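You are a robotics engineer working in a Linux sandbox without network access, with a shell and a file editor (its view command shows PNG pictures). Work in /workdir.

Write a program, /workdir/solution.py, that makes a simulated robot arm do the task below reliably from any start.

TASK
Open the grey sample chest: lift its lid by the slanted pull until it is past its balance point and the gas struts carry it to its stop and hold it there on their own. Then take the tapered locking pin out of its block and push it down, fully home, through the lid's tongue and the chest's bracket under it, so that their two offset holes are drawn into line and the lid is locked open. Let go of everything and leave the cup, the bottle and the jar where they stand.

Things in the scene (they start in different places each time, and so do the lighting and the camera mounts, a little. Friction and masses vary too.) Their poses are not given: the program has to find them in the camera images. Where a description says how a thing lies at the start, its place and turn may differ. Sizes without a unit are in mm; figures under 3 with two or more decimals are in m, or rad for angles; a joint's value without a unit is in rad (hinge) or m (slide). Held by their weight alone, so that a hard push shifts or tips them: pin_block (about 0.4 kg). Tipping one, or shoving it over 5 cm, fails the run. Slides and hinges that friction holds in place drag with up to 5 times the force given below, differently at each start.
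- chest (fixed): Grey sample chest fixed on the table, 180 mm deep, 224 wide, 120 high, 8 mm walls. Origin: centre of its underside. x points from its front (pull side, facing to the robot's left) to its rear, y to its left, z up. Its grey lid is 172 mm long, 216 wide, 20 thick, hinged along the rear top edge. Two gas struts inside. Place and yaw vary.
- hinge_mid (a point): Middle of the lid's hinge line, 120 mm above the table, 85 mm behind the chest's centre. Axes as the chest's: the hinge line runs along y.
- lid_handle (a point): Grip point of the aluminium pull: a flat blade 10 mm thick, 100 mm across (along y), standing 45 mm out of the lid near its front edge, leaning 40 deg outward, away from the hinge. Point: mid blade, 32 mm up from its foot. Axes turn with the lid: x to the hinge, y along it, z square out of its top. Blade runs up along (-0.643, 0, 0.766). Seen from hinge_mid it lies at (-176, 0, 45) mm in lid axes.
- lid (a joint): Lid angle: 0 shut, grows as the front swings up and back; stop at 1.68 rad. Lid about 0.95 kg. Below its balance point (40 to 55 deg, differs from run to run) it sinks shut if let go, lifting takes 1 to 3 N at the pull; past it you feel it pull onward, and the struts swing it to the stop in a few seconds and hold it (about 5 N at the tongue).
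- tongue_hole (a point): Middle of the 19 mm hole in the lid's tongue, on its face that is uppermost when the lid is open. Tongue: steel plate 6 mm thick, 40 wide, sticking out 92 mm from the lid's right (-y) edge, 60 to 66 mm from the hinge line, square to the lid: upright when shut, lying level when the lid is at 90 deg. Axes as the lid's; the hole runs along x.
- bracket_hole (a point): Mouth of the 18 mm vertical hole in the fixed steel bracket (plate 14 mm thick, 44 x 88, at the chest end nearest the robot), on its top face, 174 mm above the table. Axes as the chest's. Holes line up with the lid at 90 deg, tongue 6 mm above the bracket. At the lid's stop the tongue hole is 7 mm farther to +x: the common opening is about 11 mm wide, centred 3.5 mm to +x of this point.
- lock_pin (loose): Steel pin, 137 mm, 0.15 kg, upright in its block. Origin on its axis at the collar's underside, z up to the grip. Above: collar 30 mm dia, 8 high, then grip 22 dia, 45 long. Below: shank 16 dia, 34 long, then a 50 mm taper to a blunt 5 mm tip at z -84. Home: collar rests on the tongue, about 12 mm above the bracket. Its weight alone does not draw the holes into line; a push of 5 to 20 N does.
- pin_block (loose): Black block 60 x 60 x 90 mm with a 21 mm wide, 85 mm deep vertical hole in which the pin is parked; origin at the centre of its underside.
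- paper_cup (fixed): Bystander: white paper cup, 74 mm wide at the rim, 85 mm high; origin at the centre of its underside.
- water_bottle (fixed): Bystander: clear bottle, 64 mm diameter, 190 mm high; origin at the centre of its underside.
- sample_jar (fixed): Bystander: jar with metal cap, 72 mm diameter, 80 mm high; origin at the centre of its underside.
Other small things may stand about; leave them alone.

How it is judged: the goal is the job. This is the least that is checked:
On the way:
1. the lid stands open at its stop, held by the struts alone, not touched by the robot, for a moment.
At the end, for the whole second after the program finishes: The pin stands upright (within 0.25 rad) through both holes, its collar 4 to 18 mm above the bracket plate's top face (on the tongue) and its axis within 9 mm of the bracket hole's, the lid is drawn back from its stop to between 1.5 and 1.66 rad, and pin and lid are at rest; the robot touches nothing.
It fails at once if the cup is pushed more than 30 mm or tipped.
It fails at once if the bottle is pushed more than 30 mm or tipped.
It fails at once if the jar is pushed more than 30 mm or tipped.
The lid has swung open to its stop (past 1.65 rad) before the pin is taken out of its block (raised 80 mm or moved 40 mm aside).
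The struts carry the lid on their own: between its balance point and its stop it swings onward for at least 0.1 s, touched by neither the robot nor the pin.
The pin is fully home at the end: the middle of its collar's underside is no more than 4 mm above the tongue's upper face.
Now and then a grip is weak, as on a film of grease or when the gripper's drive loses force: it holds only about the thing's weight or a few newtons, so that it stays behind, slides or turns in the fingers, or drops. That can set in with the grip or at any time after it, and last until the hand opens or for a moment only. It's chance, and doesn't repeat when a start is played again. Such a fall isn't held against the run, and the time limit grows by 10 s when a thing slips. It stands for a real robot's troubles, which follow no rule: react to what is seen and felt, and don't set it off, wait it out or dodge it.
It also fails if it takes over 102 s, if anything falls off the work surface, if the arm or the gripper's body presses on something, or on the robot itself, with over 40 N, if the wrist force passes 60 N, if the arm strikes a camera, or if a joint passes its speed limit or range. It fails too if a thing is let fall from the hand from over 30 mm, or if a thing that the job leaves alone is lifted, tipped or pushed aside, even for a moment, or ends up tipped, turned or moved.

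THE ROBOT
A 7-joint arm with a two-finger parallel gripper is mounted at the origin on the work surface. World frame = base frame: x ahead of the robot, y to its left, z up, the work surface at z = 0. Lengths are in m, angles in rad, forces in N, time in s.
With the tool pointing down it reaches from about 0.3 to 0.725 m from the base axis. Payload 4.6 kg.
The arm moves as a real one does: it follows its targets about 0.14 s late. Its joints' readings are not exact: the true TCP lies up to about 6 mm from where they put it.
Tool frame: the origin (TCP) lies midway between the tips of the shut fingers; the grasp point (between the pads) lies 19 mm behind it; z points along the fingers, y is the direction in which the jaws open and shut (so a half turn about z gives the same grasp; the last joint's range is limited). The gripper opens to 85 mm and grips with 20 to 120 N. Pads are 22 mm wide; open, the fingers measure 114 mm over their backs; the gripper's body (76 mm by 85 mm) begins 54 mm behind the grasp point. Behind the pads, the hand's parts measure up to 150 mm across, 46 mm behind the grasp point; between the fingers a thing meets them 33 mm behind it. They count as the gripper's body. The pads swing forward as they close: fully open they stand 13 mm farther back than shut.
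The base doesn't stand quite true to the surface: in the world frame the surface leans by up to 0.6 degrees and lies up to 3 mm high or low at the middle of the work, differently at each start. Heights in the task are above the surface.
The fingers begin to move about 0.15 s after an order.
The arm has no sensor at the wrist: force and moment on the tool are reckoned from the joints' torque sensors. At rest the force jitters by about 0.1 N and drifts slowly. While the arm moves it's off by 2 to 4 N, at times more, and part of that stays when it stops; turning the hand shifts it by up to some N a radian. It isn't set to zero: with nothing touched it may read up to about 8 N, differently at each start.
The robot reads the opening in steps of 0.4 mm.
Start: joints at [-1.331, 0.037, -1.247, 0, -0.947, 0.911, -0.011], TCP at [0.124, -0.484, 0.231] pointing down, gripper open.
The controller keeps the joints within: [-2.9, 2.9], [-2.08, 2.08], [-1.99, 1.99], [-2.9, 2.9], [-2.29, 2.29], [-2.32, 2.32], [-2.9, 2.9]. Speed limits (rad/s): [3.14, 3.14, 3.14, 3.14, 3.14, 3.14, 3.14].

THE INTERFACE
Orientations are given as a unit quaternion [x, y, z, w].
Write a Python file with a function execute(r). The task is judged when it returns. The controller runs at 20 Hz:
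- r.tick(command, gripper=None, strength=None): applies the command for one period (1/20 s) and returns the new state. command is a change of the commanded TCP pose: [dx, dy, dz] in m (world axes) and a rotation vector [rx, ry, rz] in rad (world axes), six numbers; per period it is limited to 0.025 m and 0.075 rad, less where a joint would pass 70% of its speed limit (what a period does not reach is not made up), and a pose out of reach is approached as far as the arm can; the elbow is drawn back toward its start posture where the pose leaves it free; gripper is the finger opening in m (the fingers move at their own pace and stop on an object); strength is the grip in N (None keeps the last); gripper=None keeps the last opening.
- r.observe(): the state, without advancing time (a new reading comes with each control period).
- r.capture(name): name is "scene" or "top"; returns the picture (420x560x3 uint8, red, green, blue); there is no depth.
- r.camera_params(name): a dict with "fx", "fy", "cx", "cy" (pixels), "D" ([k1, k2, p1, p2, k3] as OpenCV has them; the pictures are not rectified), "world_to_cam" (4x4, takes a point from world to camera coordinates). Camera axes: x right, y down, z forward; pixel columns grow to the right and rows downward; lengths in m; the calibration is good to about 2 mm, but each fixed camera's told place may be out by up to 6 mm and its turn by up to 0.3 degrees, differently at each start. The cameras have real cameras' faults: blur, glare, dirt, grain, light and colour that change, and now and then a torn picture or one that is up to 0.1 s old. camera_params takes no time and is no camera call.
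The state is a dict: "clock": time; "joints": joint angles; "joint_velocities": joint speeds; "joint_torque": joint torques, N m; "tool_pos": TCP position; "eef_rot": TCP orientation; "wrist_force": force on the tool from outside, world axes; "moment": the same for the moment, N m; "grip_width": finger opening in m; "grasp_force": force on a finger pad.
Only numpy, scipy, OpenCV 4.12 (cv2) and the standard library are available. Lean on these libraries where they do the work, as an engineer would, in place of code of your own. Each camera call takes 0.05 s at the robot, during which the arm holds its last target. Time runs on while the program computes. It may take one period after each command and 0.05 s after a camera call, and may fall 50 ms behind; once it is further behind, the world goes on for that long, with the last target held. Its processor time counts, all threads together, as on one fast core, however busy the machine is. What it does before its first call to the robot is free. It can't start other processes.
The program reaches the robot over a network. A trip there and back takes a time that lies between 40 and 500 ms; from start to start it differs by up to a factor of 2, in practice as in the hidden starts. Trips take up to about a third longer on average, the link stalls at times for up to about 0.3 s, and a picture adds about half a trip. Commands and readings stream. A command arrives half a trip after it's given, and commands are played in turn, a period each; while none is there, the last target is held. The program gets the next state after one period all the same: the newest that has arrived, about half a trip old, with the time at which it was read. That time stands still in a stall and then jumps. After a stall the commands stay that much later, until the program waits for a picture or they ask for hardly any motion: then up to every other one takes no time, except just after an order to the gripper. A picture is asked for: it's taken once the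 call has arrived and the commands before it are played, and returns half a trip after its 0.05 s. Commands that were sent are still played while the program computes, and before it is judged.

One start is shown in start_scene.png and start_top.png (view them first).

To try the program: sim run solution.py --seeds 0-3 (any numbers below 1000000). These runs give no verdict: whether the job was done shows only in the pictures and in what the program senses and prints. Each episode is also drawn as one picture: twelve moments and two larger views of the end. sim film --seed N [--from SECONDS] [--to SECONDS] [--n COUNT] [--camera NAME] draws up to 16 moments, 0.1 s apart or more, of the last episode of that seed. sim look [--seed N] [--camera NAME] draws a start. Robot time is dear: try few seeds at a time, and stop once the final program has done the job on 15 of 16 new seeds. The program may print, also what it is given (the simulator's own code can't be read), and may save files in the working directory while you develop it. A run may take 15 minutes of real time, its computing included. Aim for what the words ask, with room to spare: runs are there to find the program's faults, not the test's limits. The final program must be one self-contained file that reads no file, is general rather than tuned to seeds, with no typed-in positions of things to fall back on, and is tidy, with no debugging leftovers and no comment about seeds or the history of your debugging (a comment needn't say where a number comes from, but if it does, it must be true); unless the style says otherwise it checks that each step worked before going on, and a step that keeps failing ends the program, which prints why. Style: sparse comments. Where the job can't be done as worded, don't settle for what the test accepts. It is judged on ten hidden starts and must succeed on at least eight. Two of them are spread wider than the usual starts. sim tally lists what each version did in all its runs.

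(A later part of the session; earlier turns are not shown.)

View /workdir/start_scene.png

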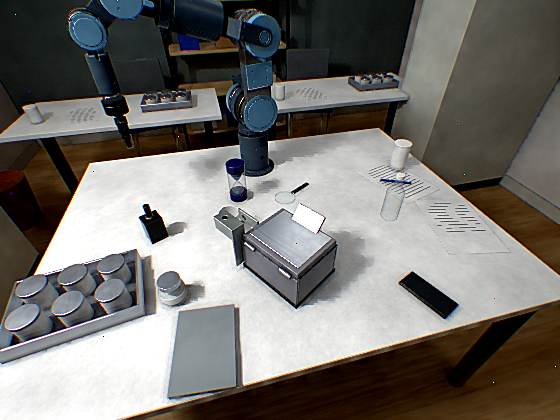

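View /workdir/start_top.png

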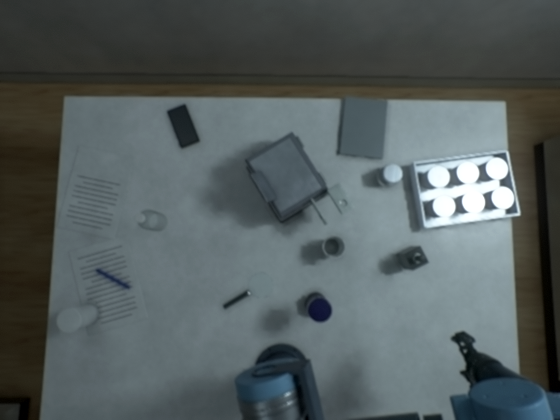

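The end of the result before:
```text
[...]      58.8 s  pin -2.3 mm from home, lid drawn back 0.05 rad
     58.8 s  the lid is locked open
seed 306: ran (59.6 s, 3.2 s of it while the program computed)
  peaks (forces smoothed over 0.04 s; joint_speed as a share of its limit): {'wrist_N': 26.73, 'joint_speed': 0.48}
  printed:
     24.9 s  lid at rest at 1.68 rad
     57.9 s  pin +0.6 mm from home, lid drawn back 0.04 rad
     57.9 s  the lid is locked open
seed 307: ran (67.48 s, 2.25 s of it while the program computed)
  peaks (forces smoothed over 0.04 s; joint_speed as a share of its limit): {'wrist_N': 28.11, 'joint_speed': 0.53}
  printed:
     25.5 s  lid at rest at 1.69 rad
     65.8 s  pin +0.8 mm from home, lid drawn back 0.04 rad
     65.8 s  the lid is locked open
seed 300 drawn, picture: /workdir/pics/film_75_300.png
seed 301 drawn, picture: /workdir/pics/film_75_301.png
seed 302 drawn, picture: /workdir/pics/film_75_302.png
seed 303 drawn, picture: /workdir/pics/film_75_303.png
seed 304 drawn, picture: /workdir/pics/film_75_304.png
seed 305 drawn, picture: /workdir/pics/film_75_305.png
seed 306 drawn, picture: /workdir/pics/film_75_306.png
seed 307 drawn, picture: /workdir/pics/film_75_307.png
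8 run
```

```bash
cd /workdir; sim run solution.py --seeds 308-315 | grep -v drawn,; python3 -c "
import cv2,glob,numpy as np
ims=[]
for s in range(300,316):
    a=cv2.imread(sorted(glob.glob(f'pics/film_*_{s}.png'))[-1])[675+130:675+340,600+150:600+450];a=cv2.resize(a,None,fx=1.6,fy=1.6,interpolation=cv2.INTER_CUBIC);cv2.putText(a,str(s),(5,25),0,.8,(0,0,255),2);ims.append(a)
cv2.imwrite('z.png',np.vstack([np.hstack(ims[i:i+4]) for i in range(0,16,4)]))"; sim tally | tail -25
```

View /workdir/z.png

```text
seed 308: ran (67.51 s, 3.44 s of it while the program computed)
  peaks (forces smoothed over 0.04 s; joint_speed as a share of its limit): {'wrist_N': 26.34, 'joint_speed': 0.54}
  printed:
     26.2 s  lid at rest at 1.67 rad
     66.0 s  pin +0.6 mm from home, lid drawn back 0.04 rad
     66.0 s  the lid is locked open
seed 309: ran (67.43 s, 3.13 s of it while the program computed)
  peaks (forces smoothed over 0.04 s; joint_speed as a share of its limit): {'wrist_N': 25.47, 'joint_speed': 0.53}
  printed:
     25.6 s  lid at rest at 1.70 rad
     65.8 s  pin -0.8 mm from home, lid drawn back 0.05 rad
     65.8 s  the lid is locked open
seed 310: ran (68.72 s, 2.76 s of it while the program computed)
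  peaks (forces smoothed over 0.04 s; joint_speed as a share of its limit): {'wrist_N': 31.37, 'joint_speed': 0.46}
  printed:
     26.0 s  lid at rest at 1.67 rad
     67.1 s  pin +2.6 mm from home, lid drawn back 0.04 rad
     67.1 s  the lid is locked open
seed 311: ran (59.98 s, 2.67 s of it while the program computed)
  peaks (forces smoothed over 0.04 s; joint_speed as a share of its limit): {'wrist_N': 24.81, 'joint_speed': 0.52}
  printed:
     24.7 s  lid at rest at 1.67 rad
     58.4 s  pin +0.4 mm from home, lid drawn back 0.04 rad
     58.4 s  the lid is locked open
seed 312: ran (66.11 s, 2.13 s of it while the program computed)
  peaks (forces smoothed over 0.04 s; joint_speed as a share of its limit): {'wrist_N': 27.59, 'joint_speed': 0.49}
  printed:
     25.9 s  lid at rest at 1.67 rad
     64.5 s  pin +1.7 mm from home, lid drawn back 0.04 rad
     64.5 s  the lid is locked open
seed 313: ran (63.09 s, 2.36 s of it while the program computed)
  peaks (forces smoothed over 0.04 s; joint_speed as a share of its limit): {'wrist_N': 28.86, 'joint_speed': 0.5}
  printed:
     25.5 s  lid at rest at 1.67 rad
     61.5 s  pin +1.4 mm from home, lid drawn back 0.04 rad
     61.5 s  the lid is locked open
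seed 314: ran (68.29 s, 3.08 s of it while the program computed)
  peaks (forces smoothed over 0.04 s; joint_speed as a share of its limit): {'wrist_N': 26.92, 'joint_speed': 0.5}
  printed:
     26.0 s  lid at rest at 1.69 rad
     66.7 s  pin +0.1 mm from home, lid drawn back 0.04 rad
     66.7 s  the lid is locked open
seed 315: ran (65.85 s, 2.5 s of it while the program computed)
  peaks (forces smoothed over 0.04 s; joint_speed as a share of its limit): {'wrist_N': 38.97, 'joint_speed': 0.52}
  printed:
     17.6 s  lost the pull
     19.8 s  lid at rest at 0.00 rad
     33.2 s  lid at rest at 1.69 rad
     64.3 s  pin -2.9 mm from home, lid drawn back 0.05 rad
     64.3 s  the lid is locked open
8 run
versions 1-8: 47 runs
version 9, inj_7.py: 1 runs, on seeds 7; peak wrist force 33 N, highest fall 17 mm, largest shift of a thing to be left alone 0 mm
version 10, inj_8.py: 1 runs, on seeds 8; peak wrist force 61 N, highest fall 0 mm, largest shift of a thing to be left alone 0 mm
version 11, inj_9.py: 1 runs, on seeds 9; peak wrist force 32 N, highest fall 0 mm, largest shift of a thing to be left alone 0 mm
version 12, inj_8.py: 1 runs, on seeds 8; peak wrist force 25 N, highest fall 0 mm, largest shift of a thing to be left alone 0 mm
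version 13, inj_10.py: 1 runs, on seeds 10; peak wrist force 45 N, highest fall 126 mm, largest shift of a thing to be left alone 8 mm
version 14, inj_10.py: 1 runs, on seeds 10; peak wrist force 39 N, highest fall 37 mm, largest shift of a thing to be left alone 1 mm
version 15, solution.py: 8 runs, on seeds 100-107; peak wrist force 36 N, highest fall 0 mm, largest shift of a thing to be left alone 0 mm
version 16, solution.py: 3 runs, on seeds 105,211,214; peak wrist force 34 N, highest fall 0 mm, largest shift of a thing to be left alone 0 mm
version 17, inj_102.py: 1 runs, on seeds 102; peak wrist force 29 N, highest fall 0 mm, largest shift of a thing to be left alone 0 mm
version 18, inj_4.py: 1 runs, on seeds 4; peak wrist force 12 N, highest fall 28 mm, largest shift of a thing to be left alone 0 mm
version 19, inj_4.py: 1 runs, on seeds 4; peak wrist force 35 N, highest fall 22 mm, largest shift of a thing to be left alone 0 mm
version 20, solution.py as it stands: 16 runs, on seeds 300-315; peak wrist force 39 N, highest fall 0 mm, largest shift of a thing to be left alone 0 mm
```

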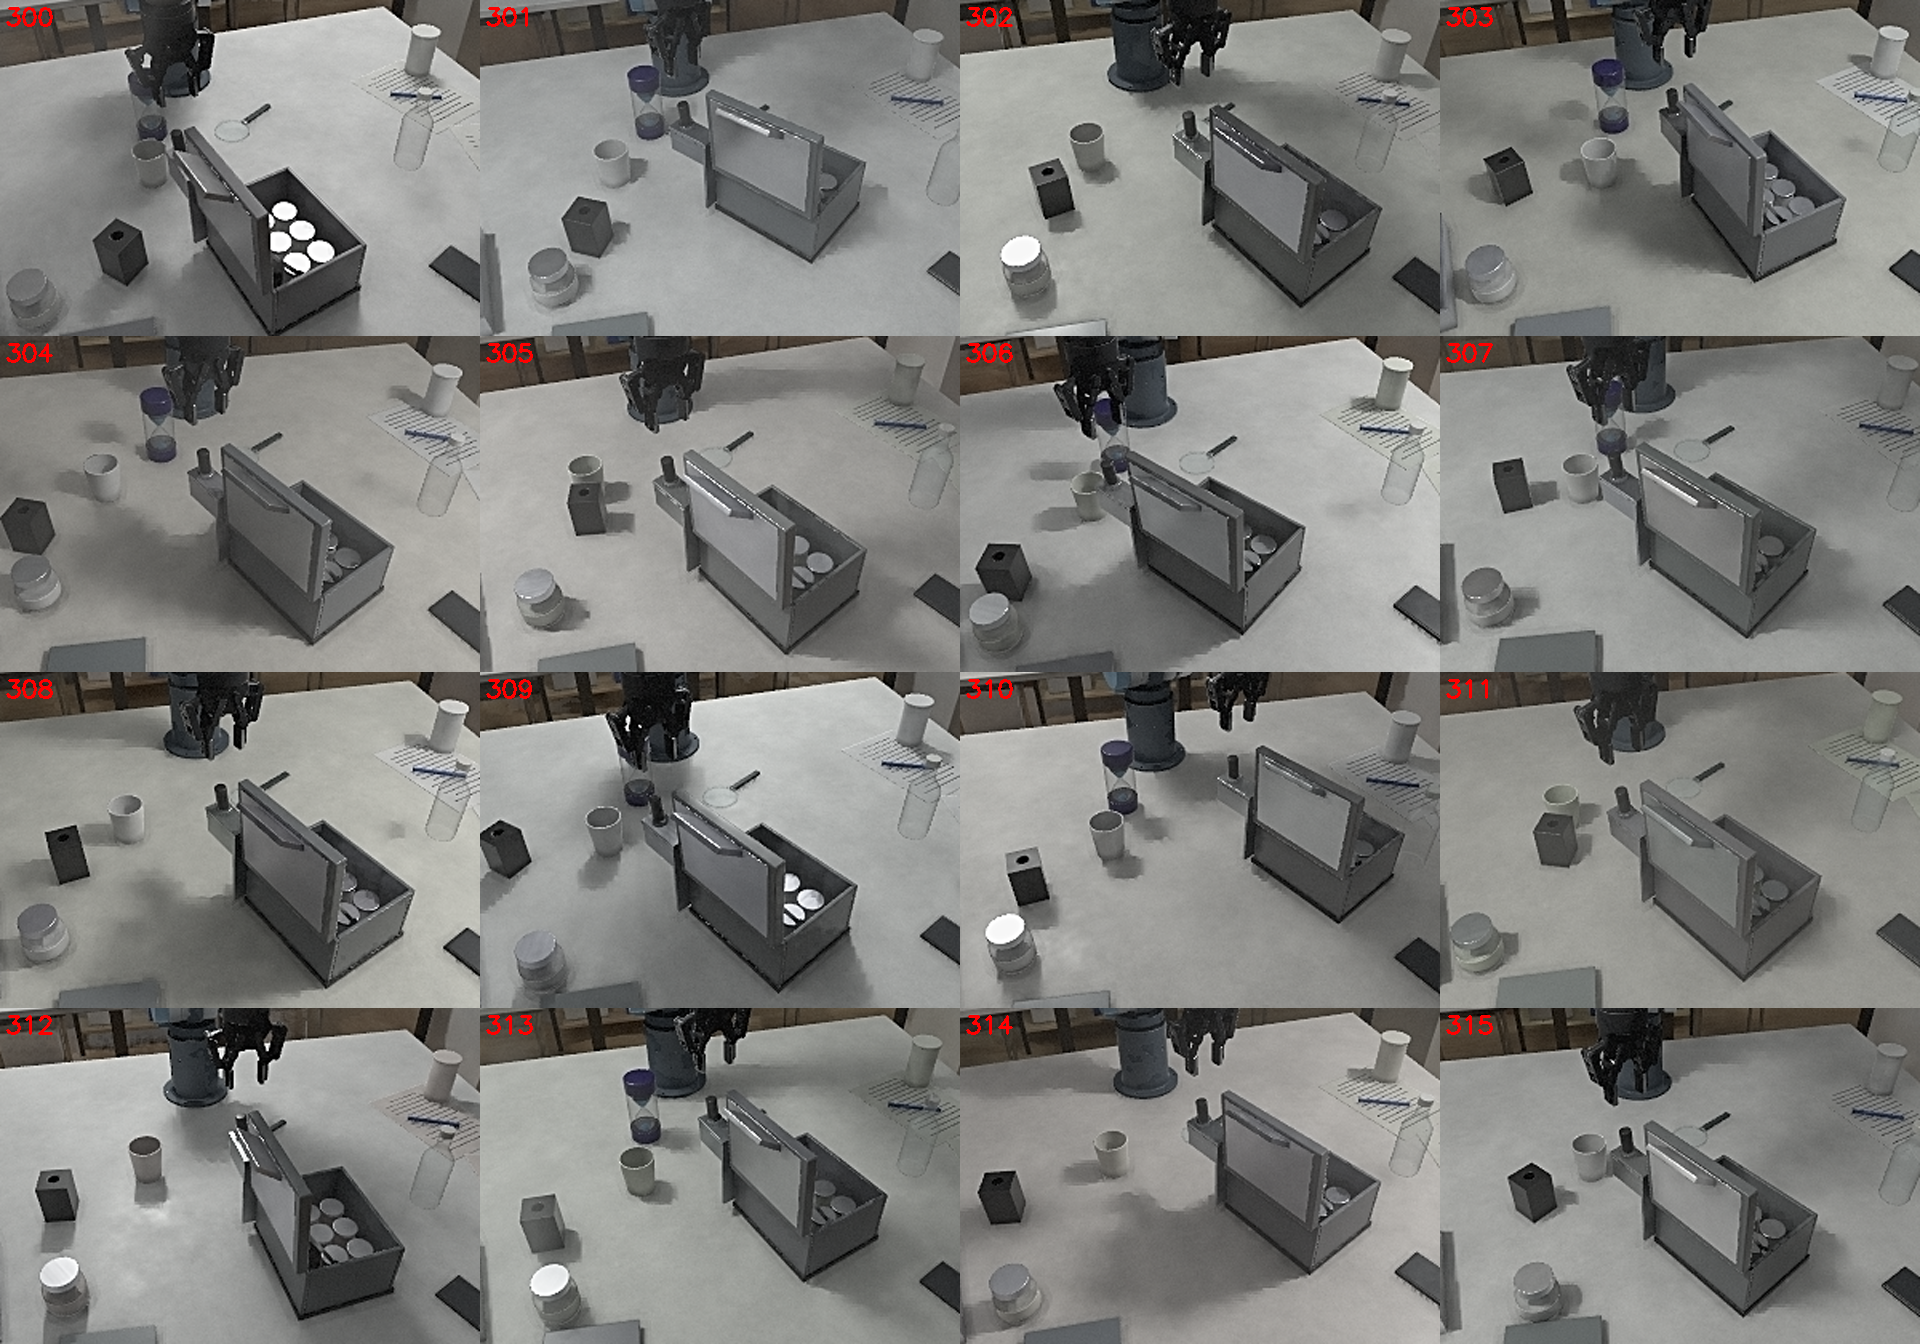

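```bash
cd /workdir; sim film --seed 315 --from 15 --to 18.5 --n 12; f=$(ls -t pics/part_*315.png | head -1); python3 -c "
import cv2,numpy as np
a=cv2.imread('$f');print(a.shape);h=300;w=400;ims=[]
for r in range(a.shape[0]//h):
  for c in range(3):
    t=a[r*h:(r+1)*h,c*w:(c+1)*w];u=cv2.resize(t[100:200,180:290],None,fx=4,fy=4,interpolation=cv2.INTER_CUBIC);u[:16,:110]=t[:16,:110];ims.append(u)
cv2.imwrite('z.png',np.vstack([np.hstack(ims[i:i+4]) for i in range(0,12,4)]))"; grep -n "DBG\|seed\|open(" solution.py; python3 -m pyflakes solution.py 2>&1 | head -3; wc -l solution.py
```

View /workdir/z.png

```text
picture: /workdir/pics/part_4_315.png
(675, 1200, 3)
990 solution.py
Traceback (most recent call last):
  File "<string>", line 7, in <module>
    cv2.imwrite('z.png',np.vstack([np.hstack(ims[i:i+4]) for i in range(0,12,4)]))
                                   ~~~~~~~~~^^^^^^^^^^^^
ValueError: need at least one array to concatenate
```

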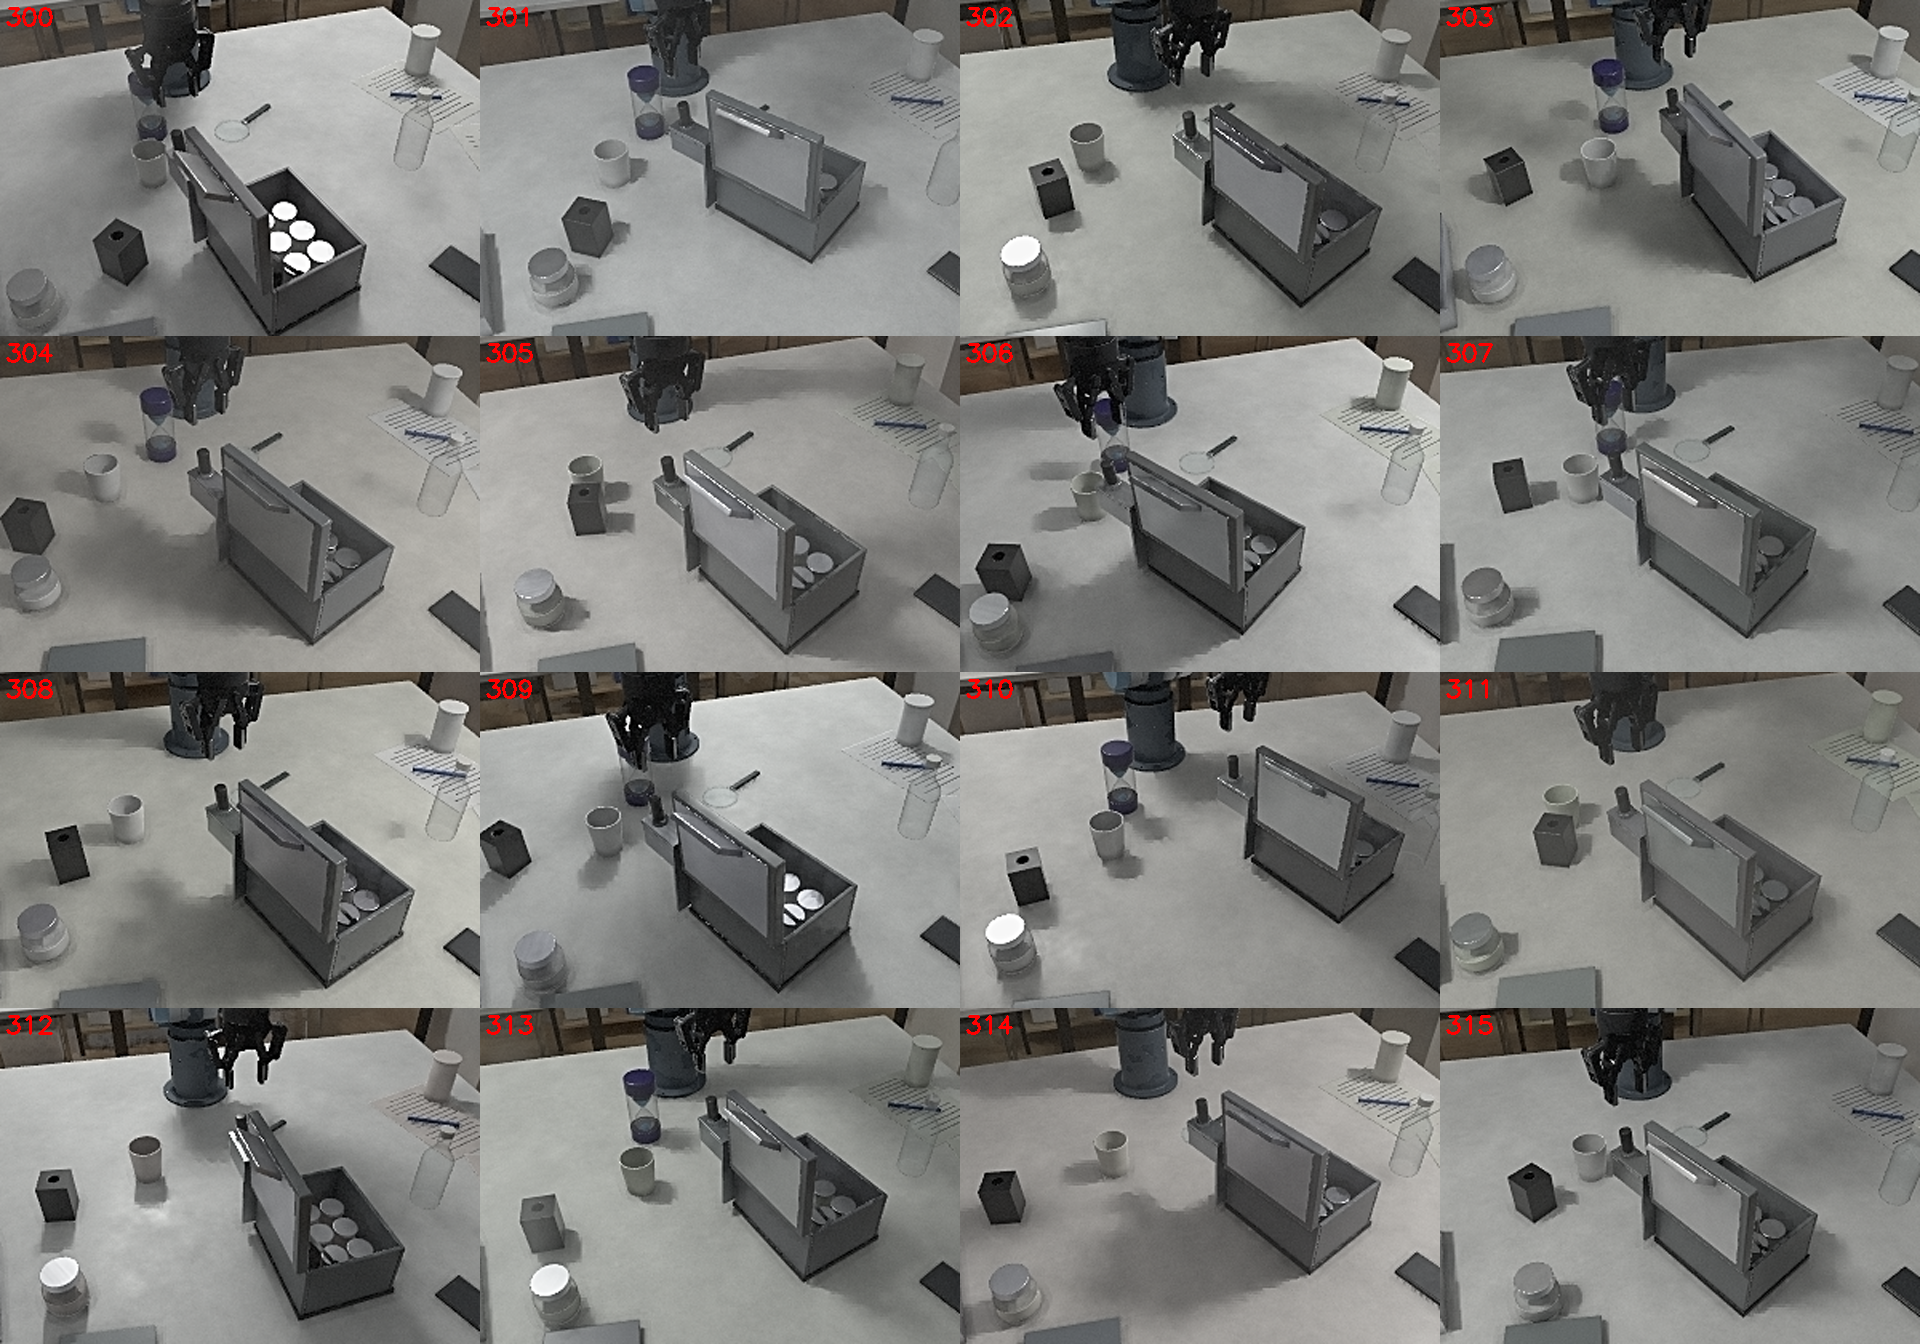

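```bash
cd /workdir; python3 -c "
import cv2,numpy as np
a=cv2.imread('pics/part_4_315.png');h=225;w=300;ims=[]
for r in range(3):
  for c in range(4):
    t=a[r*h:(r+1)*h,c*w:(c+1)*w];u=cv2.resize(t[70:150,135:225],None,fx=5,fy=5,interpolation=cv2.INTER_CUBIC);u[:16,:110]=t[:16,:110];ims.append(u)
cv2.imwrite('z.png',np.vstack([np.hstack(ims[i:i+4]) for i in range(0,12,4)]))"
```

View /workdir/z.png

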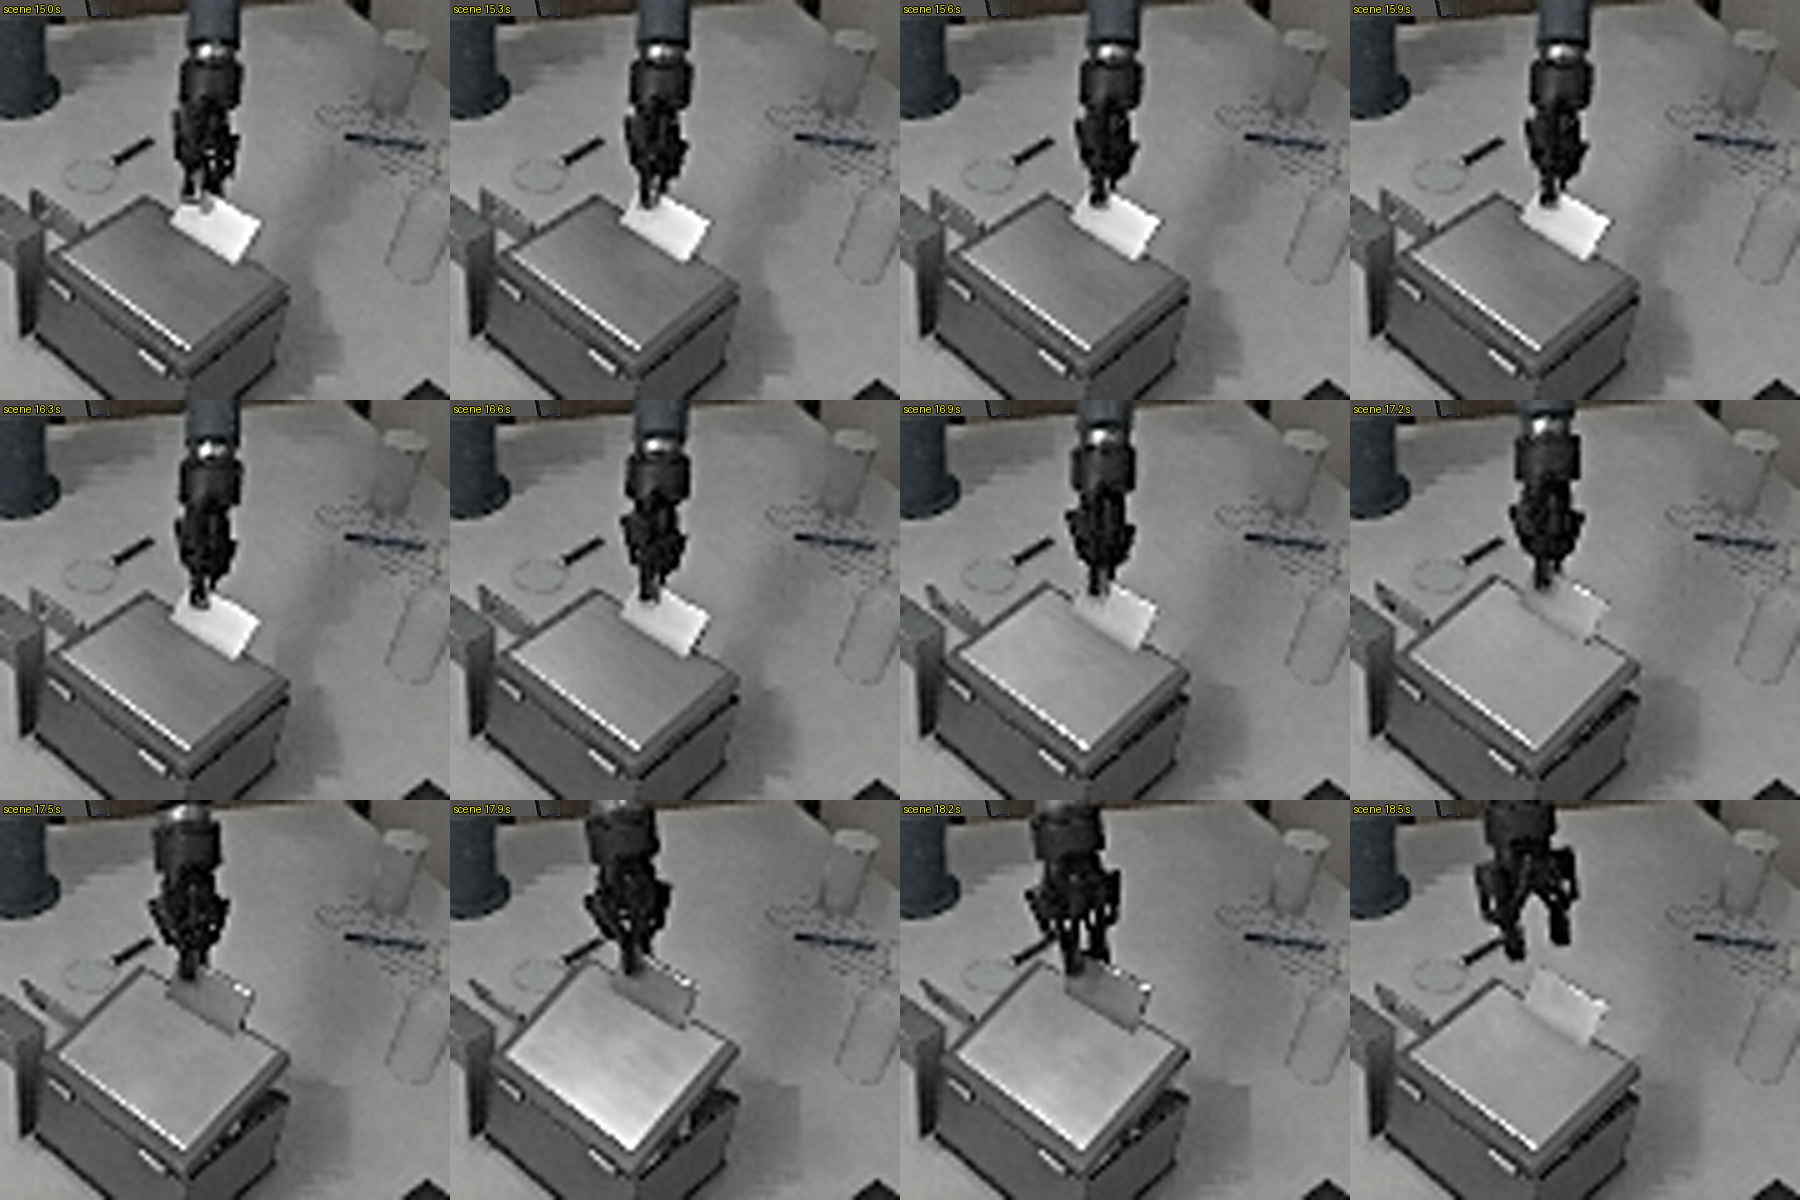

